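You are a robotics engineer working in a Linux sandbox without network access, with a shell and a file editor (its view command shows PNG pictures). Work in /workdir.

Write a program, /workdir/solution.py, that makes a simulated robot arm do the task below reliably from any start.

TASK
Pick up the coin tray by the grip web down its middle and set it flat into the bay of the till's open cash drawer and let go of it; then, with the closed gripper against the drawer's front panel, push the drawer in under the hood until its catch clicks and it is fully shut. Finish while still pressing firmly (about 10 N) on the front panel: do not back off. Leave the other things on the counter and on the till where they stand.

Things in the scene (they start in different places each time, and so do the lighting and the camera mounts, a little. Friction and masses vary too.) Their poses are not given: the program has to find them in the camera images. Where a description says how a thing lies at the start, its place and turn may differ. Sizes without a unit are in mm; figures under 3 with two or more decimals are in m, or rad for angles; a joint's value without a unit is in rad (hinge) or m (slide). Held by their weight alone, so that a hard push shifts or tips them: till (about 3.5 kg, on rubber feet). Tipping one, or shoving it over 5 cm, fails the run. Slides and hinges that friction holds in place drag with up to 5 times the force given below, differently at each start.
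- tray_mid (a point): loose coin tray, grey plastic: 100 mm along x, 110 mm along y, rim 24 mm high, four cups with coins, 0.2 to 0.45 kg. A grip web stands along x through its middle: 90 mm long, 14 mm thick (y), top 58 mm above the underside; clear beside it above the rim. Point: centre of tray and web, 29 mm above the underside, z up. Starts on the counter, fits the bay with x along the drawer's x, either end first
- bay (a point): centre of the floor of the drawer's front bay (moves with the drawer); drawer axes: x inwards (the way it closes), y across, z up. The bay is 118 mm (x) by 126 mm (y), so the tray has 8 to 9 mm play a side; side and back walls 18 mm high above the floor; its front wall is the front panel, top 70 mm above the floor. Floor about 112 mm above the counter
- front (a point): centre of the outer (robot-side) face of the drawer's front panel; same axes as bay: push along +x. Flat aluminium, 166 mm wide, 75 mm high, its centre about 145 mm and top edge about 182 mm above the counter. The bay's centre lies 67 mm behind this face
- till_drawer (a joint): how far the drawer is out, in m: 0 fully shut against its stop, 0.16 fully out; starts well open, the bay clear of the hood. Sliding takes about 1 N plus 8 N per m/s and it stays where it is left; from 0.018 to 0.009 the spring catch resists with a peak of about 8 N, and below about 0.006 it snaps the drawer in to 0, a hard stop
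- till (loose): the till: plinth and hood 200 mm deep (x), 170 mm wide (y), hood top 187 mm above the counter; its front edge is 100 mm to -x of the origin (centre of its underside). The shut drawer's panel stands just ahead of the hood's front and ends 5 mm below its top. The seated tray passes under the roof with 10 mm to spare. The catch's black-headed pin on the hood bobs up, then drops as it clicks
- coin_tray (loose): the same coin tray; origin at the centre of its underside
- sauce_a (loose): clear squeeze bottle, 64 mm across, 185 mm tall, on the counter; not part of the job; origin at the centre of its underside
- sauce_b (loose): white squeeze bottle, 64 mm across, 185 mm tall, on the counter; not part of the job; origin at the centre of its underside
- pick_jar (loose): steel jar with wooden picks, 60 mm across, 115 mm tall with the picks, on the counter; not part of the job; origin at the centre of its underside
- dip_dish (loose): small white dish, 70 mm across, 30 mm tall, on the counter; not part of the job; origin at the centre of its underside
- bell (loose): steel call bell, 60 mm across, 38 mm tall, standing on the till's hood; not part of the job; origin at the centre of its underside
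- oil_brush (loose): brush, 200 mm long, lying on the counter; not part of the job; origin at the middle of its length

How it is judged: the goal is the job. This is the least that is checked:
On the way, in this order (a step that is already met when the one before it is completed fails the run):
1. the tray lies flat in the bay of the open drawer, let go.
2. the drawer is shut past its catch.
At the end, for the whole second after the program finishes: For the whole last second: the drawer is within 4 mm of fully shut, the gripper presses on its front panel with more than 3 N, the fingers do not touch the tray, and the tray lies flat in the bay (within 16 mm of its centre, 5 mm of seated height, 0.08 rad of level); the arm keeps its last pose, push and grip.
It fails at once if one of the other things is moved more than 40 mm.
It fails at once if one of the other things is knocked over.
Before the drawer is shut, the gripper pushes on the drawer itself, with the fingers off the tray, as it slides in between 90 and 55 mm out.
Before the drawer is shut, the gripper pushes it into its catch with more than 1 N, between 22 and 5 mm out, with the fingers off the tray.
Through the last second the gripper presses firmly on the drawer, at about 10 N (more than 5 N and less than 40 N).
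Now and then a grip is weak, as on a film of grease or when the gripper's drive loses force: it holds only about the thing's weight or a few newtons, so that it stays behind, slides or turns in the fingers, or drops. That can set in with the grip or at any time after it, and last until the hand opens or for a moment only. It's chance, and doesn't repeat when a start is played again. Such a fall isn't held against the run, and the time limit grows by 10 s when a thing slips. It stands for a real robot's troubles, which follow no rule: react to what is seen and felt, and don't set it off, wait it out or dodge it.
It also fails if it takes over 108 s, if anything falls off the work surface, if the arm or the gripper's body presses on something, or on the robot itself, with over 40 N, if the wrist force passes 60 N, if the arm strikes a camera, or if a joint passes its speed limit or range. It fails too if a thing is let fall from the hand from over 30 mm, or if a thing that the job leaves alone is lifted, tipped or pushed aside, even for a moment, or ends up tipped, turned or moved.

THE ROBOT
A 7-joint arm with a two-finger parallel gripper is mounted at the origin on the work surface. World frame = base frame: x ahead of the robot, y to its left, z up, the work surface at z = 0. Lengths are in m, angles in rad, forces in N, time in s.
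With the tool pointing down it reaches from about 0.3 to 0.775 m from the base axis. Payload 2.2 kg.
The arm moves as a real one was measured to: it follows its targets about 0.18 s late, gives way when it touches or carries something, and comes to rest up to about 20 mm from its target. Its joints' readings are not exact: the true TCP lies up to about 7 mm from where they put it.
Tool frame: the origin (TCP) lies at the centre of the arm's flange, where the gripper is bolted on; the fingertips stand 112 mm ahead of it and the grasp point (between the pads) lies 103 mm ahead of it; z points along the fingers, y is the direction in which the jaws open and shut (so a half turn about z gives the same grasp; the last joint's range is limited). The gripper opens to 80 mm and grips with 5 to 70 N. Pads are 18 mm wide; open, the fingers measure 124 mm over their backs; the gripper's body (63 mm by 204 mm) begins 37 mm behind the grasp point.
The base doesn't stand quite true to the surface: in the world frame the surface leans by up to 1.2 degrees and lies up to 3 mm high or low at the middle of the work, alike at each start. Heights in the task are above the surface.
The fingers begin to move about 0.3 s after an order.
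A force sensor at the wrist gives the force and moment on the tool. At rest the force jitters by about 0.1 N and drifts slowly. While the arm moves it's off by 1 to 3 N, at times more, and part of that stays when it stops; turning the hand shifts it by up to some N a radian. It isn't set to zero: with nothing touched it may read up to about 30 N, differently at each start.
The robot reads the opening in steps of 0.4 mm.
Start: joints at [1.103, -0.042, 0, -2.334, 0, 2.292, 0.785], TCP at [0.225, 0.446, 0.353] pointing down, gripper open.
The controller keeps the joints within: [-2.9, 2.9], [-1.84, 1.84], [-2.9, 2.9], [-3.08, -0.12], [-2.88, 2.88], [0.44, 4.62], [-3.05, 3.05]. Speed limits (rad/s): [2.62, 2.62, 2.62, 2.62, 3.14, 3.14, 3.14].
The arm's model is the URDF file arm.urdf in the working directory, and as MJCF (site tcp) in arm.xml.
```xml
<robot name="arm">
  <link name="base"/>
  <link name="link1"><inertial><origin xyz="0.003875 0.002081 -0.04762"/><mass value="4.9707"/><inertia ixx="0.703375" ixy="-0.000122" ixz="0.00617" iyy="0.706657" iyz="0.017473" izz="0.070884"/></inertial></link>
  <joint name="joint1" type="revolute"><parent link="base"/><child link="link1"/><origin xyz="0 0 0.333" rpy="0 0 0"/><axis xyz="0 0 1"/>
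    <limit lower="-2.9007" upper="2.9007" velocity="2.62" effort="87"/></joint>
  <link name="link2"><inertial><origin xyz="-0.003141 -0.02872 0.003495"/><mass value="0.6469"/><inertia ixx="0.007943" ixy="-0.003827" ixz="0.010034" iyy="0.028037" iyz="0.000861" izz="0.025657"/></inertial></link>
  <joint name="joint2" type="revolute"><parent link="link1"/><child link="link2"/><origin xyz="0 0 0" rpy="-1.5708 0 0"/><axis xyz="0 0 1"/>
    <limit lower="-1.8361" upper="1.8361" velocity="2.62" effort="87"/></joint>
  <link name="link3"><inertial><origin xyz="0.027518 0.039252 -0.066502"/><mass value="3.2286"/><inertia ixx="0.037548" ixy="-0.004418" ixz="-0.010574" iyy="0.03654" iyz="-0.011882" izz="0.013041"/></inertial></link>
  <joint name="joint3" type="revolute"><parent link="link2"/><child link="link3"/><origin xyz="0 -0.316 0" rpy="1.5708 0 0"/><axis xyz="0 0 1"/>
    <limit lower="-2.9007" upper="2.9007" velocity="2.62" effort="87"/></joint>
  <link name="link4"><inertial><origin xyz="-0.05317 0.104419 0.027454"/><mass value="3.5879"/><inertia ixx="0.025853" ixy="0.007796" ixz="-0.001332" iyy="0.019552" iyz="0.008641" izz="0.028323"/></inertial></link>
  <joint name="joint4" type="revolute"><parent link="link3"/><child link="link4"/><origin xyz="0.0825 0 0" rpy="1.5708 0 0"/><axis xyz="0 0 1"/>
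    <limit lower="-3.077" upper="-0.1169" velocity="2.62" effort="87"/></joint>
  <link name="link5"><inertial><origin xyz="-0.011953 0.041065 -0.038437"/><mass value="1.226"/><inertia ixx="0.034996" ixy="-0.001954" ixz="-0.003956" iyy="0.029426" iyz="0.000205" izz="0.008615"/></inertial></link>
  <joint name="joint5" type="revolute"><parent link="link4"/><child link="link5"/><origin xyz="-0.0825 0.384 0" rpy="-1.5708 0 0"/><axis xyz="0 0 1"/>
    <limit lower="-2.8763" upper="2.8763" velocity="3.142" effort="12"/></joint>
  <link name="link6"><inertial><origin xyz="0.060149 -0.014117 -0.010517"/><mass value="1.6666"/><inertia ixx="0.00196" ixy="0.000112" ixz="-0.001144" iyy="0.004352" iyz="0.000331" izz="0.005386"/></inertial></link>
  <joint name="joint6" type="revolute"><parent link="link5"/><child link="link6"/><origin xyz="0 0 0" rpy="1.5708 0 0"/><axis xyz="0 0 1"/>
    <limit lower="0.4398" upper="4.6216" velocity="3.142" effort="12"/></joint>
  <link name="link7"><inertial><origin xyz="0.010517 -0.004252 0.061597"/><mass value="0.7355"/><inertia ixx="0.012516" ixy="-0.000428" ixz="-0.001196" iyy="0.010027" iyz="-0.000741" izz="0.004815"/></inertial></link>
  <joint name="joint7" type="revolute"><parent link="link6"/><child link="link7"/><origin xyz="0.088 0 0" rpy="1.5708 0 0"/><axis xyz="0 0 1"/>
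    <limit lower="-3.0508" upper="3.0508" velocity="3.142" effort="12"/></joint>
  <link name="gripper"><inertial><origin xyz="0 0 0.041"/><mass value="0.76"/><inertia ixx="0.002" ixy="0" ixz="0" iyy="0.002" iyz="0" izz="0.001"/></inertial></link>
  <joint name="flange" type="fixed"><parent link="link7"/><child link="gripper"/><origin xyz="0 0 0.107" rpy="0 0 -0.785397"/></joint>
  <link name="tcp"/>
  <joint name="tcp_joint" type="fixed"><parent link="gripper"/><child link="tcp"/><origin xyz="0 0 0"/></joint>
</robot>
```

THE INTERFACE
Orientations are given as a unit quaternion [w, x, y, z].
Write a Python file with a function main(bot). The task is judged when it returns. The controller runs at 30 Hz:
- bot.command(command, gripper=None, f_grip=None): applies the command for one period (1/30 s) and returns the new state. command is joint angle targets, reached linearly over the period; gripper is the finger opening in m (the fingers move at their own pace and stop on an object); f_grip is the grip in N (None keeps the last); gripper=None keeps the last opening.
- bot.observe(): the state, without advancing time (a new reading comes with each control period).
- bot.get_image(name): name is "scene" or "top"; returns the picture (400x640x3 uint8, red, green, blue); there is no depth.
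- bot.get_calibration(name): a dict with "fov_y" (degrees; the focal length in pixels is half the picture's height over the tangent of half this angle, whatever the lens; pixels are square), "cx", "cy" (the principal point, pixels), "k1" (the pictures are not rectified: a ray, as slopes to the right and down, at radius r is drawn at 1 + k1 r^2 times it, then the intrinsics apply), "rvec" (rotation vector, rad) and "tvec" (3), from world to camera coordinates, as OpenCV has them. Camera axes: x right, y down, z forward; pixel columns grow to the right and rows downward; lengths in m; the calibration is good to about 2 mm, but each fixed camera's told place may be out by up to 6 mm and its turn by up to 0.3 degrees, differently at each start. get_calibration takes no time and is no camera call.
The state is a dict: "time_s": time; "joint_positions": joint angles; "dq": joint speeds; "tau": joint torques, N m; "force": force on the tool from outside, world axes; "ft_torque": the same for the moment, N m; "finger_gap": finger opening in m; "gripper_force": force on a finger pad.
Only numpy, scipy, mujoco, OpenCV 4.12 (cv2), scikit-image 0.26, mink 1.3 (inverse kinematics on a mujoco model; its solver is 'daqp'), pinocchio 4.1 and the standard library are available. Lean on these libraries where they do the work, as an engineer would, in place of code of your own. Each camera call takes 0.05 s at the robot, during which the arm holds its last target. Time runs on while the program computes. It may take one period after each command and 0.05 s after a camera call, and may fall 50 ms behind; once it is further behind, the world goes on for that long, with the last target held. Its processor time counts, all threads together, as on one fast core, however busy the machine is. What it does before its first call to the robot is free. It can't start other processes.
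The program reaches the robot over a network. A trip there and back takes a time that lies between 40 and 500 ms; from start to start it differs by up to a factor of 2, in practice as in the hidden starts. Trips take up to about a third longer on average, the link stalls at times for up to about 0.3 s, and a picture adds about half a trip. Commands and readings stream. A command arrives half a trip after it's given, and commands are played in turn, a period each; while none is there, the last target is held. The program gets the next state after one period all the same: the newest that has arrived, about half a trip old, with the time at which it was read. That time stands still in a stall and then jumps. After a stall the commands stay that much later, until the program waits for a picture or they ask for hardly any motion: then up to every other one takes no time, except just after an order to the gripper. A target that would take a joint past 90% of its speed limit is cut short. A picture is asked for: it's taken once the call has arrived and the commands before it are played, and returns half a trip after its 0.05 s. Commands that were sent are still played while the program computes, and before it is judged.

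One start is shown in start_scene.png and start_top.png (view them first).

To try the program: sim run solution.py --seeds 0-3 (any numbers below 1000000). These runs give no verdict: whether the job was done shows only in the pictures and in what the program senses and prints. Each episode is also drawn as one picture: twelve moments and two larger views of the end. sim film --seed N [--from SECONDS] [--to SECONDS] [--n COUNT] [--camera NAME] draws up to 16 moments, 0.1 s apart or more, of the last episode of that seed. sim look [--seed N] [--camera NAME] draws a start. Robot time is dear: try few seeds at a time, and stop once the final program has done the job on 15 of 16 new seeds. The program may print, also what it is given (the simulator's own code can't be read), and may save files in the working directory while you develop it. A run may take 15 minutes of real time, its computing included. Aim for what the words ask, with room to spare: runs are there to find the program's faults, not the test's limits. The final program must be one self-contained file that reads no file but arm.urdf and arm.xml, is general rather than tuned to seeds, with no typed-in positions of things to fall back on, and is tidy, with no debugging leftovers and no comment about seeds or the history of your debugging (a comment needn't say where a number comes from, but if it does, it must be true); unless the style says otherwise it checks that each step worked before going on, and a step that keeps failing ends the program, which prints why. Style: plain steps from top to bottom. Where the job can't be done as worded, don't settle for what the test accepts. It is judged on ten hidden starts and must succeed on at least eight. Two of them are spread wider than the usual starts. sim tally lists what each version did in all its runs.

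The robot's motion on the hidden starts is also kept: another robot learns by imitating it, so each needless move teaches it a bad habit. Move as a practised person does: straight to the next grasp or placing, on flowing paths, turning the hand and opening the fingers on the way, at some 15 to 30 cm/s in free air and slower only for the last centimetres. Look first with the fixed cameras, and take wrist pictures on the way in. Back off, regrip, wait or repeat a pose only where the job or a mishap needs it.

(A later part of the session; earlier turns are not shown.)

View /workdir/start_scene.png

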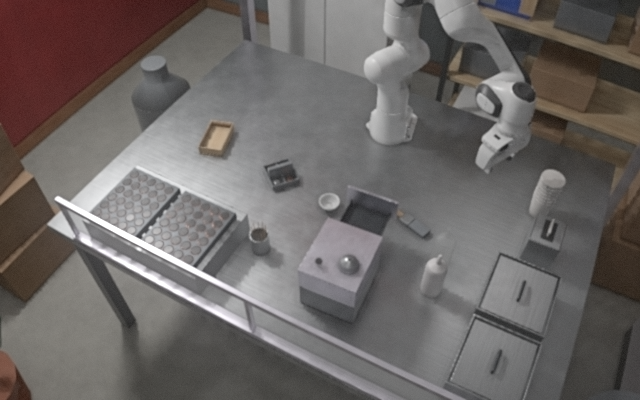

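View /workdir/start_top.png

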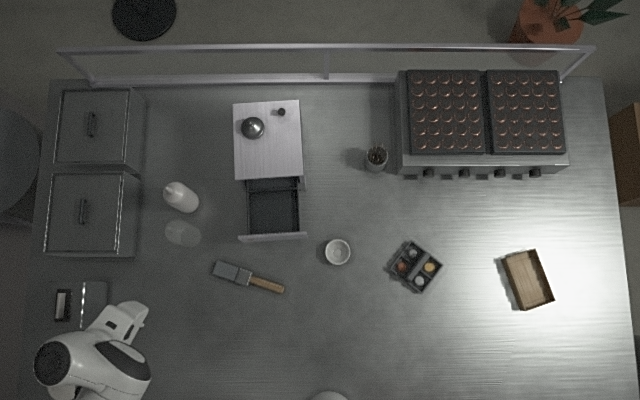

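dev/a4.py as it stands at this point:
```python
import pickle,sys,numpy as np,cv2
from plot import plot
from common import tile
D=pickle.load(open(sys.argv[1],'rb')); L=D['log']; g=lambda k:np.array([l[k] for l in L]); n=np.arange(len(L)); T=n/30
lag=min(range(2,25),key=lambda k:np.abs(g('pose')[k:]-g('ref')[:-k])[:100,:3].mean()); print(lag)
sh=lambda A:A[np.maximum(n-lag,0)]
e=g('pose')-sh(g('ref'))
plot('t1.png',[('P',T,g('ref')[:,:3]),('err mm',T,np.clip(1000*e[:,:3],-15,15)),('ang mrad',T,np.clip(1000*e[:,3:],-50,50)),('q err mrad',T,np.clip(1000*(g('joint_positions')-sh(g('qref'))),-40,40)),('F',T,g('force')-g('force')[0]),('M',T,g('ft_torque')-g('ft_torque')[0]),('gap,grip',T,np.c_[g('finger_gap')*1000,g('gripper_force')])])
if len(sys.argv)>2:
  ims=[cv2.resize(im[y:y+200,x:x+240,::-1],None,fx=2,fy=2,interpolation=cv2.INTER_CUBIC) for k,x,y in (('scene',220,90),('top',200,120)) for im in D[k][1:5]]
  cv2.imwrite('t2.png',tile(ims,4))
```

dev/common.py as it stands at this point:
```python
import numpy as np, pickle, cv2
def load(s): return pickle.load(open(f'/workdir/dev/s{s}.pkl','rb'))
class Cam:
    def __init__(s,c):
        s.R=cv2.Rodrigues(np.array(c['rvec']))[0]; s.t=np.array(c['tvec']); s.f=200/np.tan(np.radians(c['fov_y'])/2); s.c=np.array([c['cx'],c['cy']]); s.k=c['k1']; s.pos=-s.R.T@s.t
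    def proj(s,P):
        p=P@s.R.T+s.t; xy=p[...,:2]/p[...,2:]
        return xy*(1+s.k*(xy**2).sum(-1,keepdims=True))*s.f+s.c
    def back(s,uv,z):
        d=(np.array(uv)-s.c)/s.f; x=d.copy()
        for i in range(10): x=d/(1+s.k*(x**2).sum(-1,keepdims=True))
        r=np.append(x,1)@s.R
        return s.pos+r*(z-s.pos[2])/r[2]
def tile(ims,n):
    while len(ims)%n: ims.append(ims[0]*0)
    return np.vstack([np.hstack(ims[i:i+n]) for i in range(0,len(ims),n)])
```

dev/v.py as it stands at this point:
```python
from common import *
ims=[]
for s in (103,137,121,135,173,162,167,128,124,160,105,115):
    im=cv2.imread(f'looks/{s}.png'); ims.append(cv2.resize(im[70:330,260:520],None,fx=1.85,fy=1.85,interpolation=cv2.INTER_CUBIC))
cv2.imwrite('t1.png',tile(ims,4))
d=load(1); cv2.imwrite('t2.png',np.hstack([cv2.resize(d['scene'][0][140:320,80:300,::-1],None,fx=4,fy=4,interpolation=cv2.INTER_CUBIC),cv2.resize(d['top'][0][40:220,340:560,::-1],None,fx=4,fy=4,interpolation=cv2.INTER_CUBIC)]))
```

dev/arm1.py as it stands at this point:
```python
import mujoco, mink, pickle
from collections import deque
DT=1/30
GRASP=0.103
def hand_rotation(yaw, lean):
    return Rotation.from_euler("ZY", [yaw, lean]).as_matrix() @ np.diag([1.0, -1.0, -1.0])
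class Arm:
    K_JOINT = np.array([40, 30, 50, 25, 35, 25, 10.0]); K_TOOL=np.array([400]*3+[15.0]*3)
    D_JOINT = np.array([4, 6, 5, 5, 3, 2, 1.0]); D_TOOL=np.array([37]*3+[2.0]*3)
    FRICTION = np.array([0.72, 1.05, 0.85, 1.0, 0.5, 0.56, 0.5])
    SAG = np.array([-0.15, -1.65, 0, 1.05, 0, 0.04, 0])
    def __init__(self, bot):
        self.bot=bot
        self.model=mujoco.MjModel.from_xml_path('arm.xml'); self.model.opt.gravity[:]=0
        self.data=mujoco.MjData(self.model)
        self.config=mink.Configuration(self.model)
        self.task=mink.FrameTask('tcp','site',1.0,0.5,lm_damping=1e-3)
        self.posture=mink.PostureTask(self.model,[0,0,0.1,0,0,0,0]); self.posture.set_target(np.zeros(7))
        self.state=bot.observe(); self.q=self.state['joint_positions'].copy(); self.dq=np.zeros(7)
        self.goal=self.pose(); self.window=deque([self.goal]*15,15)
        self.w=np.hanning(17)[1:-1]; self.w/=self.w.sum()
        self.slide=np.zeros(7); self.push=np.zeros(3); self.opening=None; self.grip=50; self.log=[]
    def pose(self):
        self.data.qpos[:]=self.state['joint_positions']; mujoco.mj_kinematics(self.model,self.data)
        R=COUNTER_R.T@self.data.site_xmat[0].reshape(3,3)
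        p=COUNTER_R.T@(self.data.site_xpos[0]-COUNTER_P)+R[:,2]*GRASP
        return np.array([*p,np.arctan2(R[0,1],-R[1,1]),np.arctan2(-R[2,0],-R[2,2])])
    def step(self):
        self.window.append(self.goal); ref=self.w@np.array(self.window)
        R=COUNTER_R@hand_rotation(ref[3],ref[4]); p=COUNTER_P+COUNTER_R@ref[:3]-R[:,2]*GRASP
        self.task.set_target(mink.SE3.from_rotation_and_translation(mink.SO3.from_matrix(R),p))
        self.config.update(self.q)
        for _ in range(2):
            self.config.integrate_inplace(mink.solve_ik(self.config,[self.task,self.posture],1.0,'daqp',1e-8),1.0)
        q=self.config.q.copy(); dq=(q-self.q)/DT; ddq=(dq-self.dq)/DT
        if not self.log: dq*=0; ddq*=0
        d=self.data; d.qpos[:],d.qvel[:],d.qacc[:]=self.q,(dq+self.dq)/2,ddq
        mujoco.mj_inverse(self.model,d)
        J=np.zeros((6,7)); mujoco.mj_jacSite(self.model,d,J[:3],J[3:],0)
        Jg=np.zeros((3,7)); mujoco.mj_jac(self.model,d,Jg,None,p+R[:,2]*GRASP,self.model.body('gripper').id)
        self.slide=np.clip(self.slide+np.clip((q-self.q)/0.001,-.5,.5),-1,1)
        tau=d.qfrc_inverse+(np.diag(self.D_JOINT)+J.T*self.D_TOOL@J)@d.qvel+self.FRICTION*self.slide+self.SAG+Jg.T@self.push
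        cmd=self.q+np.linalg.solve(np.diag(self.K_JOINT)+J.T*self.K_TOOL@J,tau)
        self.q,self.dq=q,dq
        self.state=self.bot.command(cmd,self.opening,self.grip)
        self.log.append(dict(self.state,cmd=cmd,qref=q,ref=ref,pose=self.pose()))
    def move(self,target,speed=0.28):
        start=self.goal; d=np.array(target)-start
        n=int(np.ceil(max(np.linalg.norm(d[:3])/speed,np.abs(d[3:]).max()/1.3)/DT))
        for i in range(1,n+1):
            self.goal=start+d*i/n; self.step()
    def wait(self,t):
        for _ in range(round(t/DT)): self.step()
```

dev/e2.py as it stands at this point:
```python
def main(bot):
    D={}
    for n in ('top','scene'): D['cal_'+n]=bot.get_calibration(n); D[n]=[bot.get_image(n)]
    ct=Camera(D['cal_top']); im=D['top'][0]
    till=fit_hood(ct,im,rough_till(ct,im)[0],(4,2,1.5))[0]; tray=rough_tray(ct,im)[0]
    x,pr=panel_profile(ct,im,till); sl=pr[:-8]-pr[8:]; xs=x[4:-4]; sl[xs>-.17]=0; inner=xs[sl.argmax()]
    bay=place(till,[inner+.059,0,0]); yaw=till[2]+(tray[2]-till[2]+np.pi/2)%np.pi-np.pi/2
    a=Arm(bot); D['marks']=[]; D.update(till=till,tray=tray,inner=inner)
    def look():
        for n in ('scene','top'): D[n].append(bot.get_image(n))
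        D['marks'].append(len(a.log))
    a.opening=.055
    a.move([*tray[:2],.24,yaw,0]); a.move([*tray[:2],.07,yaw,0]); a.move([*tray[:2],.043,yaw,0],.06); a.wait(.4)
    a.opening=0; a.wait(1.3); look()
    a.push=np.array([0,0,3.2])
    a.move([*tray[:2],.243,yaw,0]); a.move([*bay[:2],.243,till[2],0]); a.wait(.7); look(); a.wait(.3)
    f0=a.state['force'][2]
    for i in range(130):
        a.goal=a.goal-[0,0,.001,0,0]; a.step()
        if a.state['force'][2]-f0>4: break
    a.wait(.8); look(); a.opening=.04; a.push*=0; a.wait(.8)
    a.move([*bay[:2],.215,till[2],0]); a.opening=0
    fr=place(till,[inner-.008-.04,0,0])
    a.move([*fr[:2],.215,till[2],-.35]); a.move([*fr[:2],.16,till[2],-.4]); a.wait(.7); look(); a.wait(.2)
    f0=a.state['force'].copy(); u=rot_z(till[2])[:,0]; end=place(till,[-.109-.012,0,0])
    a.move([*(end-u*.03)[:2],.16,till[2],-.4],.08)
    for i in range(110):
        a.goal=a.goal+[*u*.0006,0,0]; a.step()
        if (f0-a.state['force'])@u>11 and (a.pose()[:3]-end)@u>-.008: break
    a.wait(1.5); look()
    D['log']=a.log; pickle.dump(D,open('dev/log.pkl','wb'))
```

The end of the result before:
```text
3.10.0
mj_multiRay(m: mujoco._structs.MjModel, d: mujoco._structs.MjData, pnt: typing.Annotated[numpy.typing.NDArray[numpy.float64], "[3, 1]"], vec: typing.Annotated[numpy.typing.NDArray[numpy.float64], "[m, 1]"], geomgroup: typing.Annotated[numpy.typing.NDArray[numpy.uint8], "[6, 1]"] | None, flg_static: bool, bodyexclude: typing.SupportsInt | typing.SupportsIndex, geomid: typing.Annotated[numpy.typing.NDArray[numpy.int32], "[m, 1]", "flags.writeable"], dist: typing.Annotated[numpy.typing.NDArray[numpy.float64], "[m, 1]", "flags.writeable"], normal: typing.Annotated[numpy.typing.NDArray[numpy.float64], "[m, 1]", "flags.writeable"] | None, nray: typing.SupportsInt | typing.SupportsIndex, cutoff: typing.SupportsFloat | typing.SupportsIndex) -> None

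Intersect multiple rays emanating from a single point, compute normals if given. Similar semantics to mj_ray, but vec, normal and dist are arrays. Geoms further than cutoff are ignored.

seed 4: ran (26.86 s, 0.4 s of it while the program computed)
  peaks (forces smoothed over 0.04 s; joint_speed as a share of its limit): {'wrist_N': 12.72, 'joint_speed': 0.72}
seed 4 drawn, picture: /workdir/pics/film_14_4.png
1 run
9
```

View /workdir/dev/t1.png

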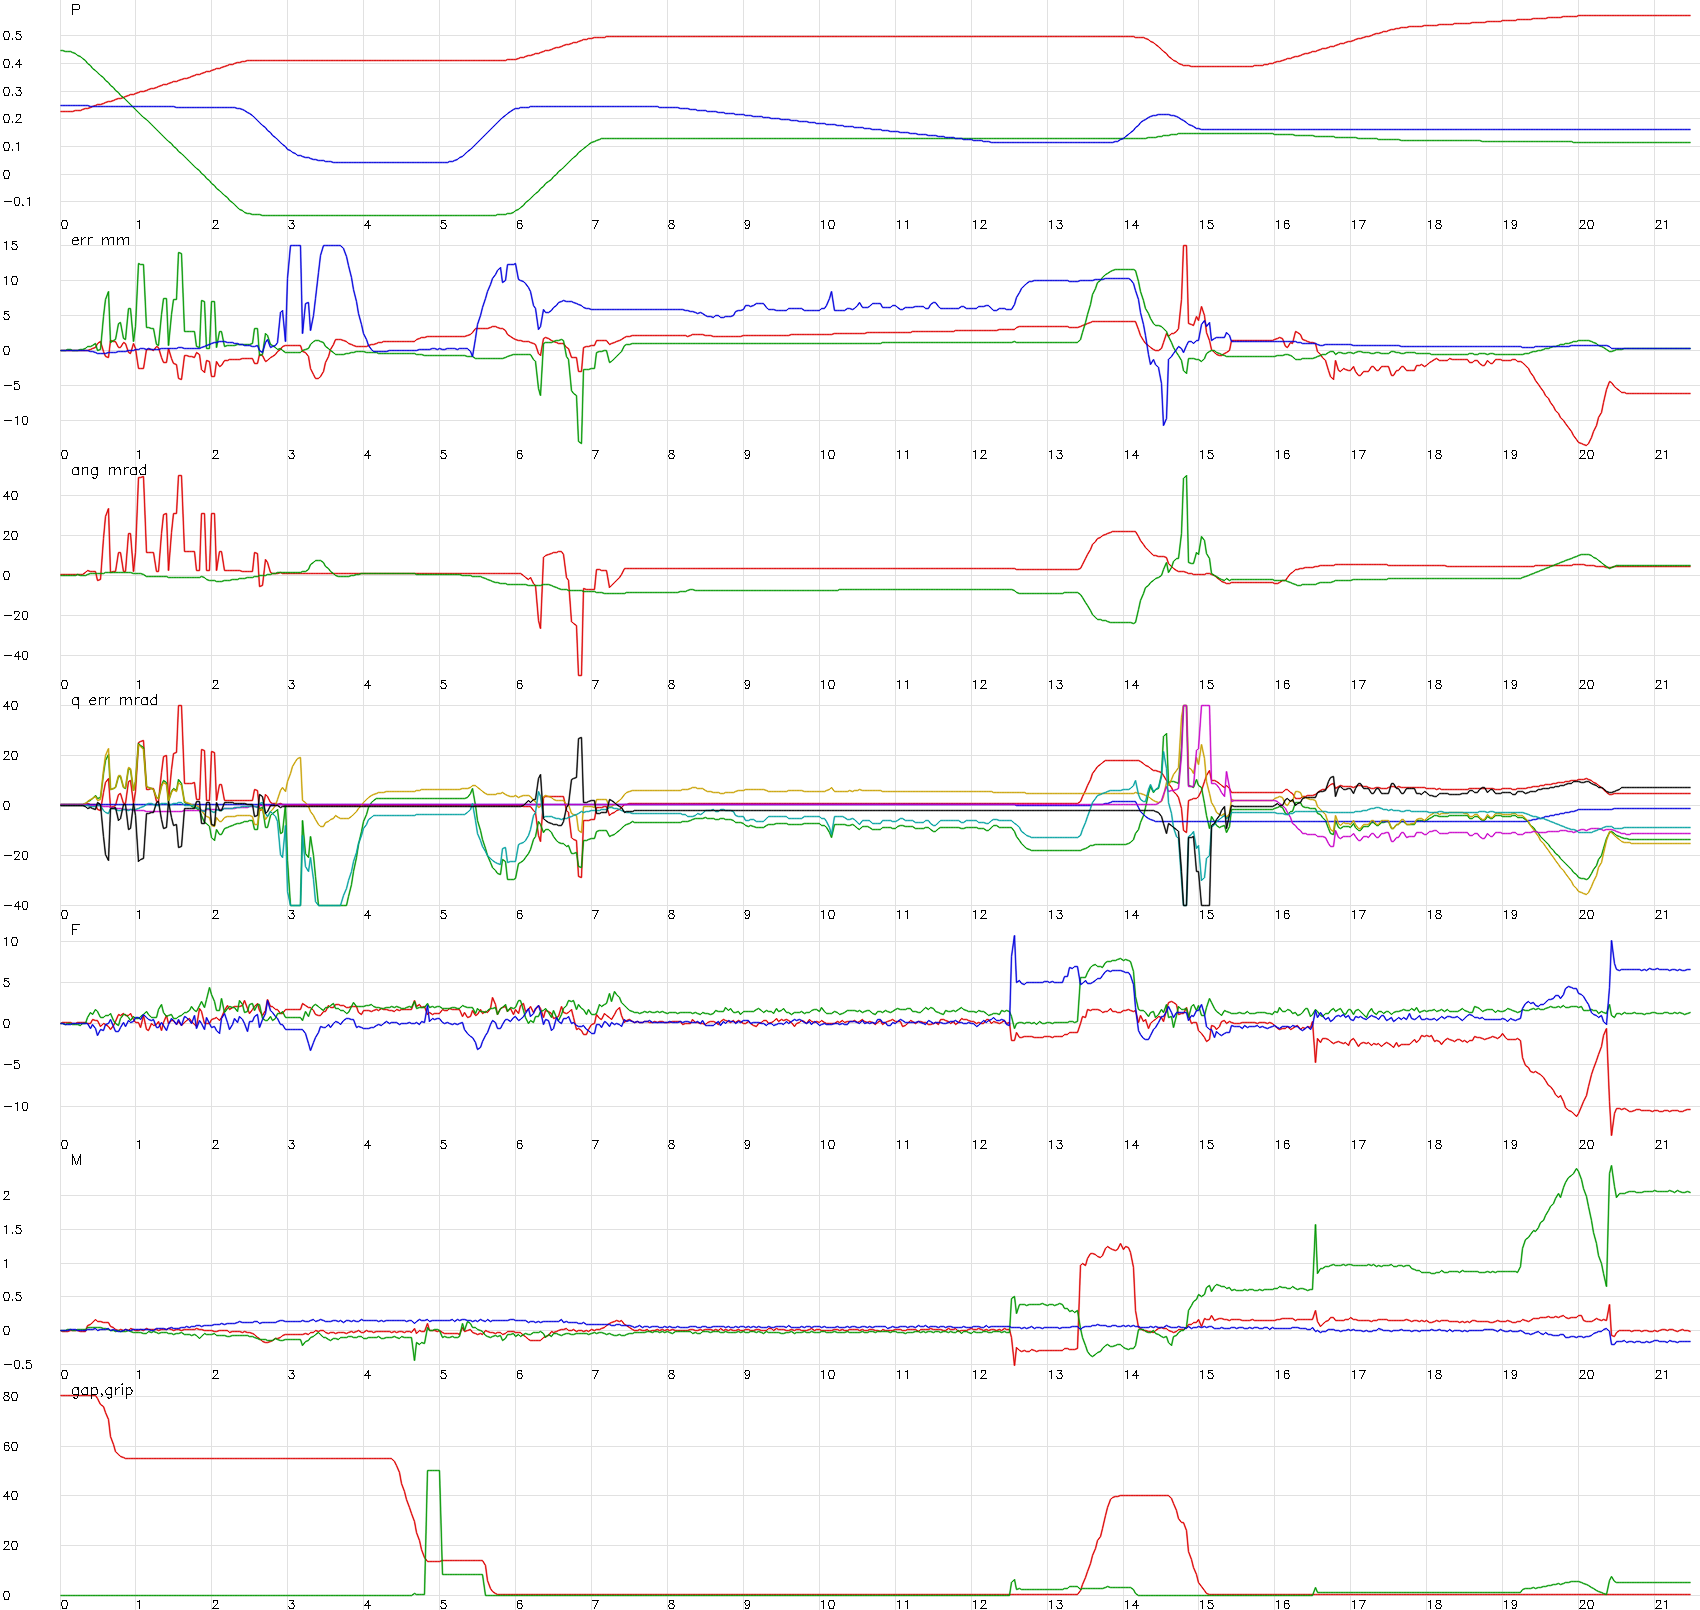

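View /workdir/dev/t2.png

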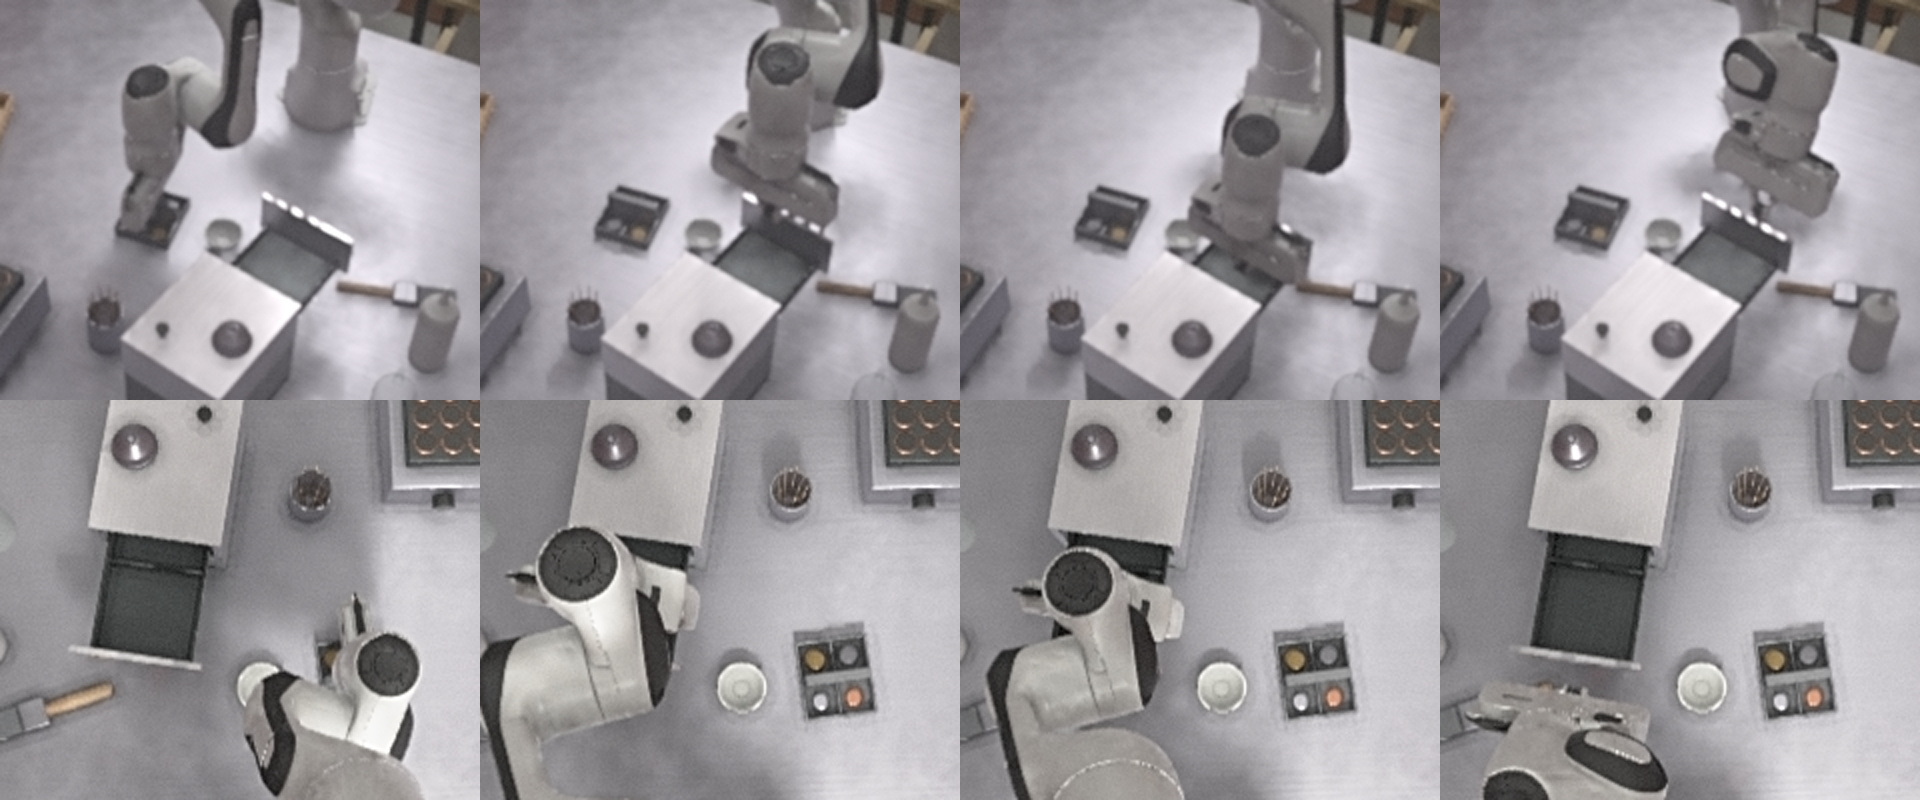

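```bash
cd /workdir/dev; cat > e3.py <<'E'
def main(bot):
    ct=Camera(bot.get_calibration('top')); im=bot.get_image('top')
    till=fit_hood(ct,im,rough_till(ct,im)[0],(4,2,1.5))[0]
    a=Arm(bot); a.opening=0
    for xy,h,yaw in ((place(till,[-.19,0,0])[:2],.112,till[2]),(place(till,[-.08,-.03,0])[:2],.187,till[2]),((.55,-.35),0,-1.5),((.32,-.35),0,-1.5)):
        a.move([*xy,.25,yaw,0]); a.move([*xy,h+.009+.018,yaw,0]); a.wait(.7); f0=a.state['force'][2]
        for i in range(70):
            a.goal=a.goal-[0,0,.0006,0,0]; a.step()
            if a.state['force'][2]-f0>2.5: break
        a.wait(.2); p=a.pose(); print(np.round([p[0],p[1],p[2]-.009-h],4).tolist(),round(a.state['force'][2]-f0,1))
        a.move([*xy,.25,yaw,0])
E
cat per.py arm1.py e3.py > x.py; cd ..; sim run dev/x.py --seeds 1-2;sim run dev/x.py --seeds 4
```

```text
seed 1: ran (20.49 s, 0.26 s of it while the program computed)
  peaks (forces smoothed over 0.04 s; joint_speed as a share of its limit): {'wrist_N': 10.27, 'joint_speed': 0.38}
  printed:
    [0.5341, 0.0906, 0.0018] 5.9
    [0.6476, 0.081, 0.0014] 4.6
    [0.5512, -0.3503, 0.0035] 5.5
    [0.3207, -0.3511, 0.005] 7.4
seed 2: ran (20.66 s, 0.25 s of it while the program computed)
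  peaks (forces smoothed over 0.04 s; joint_speed as a share of its limit): {'wrist_N': 11.94, 'joint_speed': 0.35}
  printed:
    [0.4949, 0.1128, 0.002] 6.1
    [0.5983, 0.0657, 0.0017] 5.2
    [0.5512, -0.3503, 0.0035] 5.6
    [0.3208, -0.3511, 0.005] 7.5
seed 1 drawn, picture: /workdir/pics/film_16_1.png
seed 2 drawn, picture: /workdir/pics/film_16_2.png
2 run
seed 4: ran (20.27 s, 0.24 s of it while the program computed)
  peaks (forces smoothed over 0.04 s; joint_speed as a share of its limit): {'wrist_N': 9.13, 'joint_speed': 0.35}
  printed:
    [0.4933, 0.1301, 0.0019] 5.8
    [0.5962, 0.0821, 0.0017] 5.5
    [0.5512, -0.3503, 0.0035] 5.6
    [0.3208, -0.3511, 0.005] 6.5
seed 4 drawn, picture: /workdir/pics/film_17_4.png
1 run
```

```bash
cd /workdir/dev; python - <<'E'
s=open('arm1.py').read()
s=s.replace("DT=1/30","DT=1/30\nBASE_R=Rotation.from_rotvec([-0.0043,0.005,0]).as_matrix(); BASE_P=np.array([0,0,0.0048])").replace('COUNTER_','BASE_')
s=s.replace("[0,0,0.1,0,0,0,0]","[0,0,0.02,0,0.015,0,0]")
open('arm1.py','w').write(s)
s=open('e2.py').read()
s=s.replace("a.opening=0; a.wait(1.3); look()","a.opening=0; a.wait(1.3); D['gp']=a.pose()").replace("pickle.dump(D,open('dev/log.pkl','wb'))","pickle.dump(D,open('dev/log.pkl','wb'))").replace("a.wait(.8); look(); a.opening=.04","a.wait(.8); print('z',a.pose()[2]-D['gp'][2]); a.opening=.04")
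open('e2.py','w').write(s)
E
cat per.py arm1.py e2.py > x.py; cd ..; for s in 0 1 3 7; do sim run dev/x.py --seeds $s; cp dev/log.pkl dev/e2_$s.pkl; done; cd dev; python a4.py e2_1.pkl
cat > v.py <<'E'
from common import *
ims=[]
for k,i in (('scene',1),('top',2),('top',3)):
  for s in (0,1,3,7):
    D=pickle.load(open(f'e2_{s}.pkl','rb')); t=D['till']; c=Cam(D['cal_'+k]); x=D['inner']+.059 if i<3 else -.08
    u=np.round(c.proj(np.array([t[0]+x*np.cos(t[2]),t[1]+x*np.sin(t[2]),.21 if i==1 else .13])))
    ims.append(cv2.resize(cv2.getRectSubPix(D[k][i],(96,96),tuple(u+.5))[...,::-1],None,fx=5,fy=5,interpolation=cv2.INTER_CUBIC))
cv2.imwrite('t2.png',tile(ims,4))
E
python v.py
```

View /workdir/dev/t1.png

View /workdir/dev/t2.png

```text
seed 0: ran (26.12 s, 0.43 s of it while the program computed)
  peaks (forces smoothed over 0.04 s; joint_speed as a share of its limit): {'wrist_N': 19.39, 'joint_speed': 0.57}
  printed:
    z 0.11252819356333116
seed 0 drawn, picture: /workdir/pics/film_18_0.png
1 run
seed 1: ran (22.94 s, 0.39 s of it while the program computed)
  peaks (forces smoothed over 0.04 s; joint_speed as a share of its limit): {'wrist_N': 12.46, 'joint_speed': 0.56}
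  printed:
    z 0.18032924488664256
seed 1 drawn, picture: /workdir/pics/film_19_1.png
1 run
seed 3: ran (24.97 s, 0.41 s of it while the program computed)
  peaks (forces smoothed over 0.04 s; joint_speed as a share of its limit): {'wrist_N': 20.09, 'joint_speed': 0.51}
  printed:
    z 0.11208864526589415
seed 3 drawn, picture: /workdir/pics/film_20_3.png
1 run
seed 7: ran (26.77 s, 0.4 s of it while the program computed)
  peaks (forces smoothed over 0.04 s; joint_speed as a share of its limit): {'wrist_N': 20.17, 'joint_speed': 0.72}
  printed:
    z 0.11166203586654797
seed 7 drawn, picture: /workdir/pics/film_21_7.png
1 run
10
```

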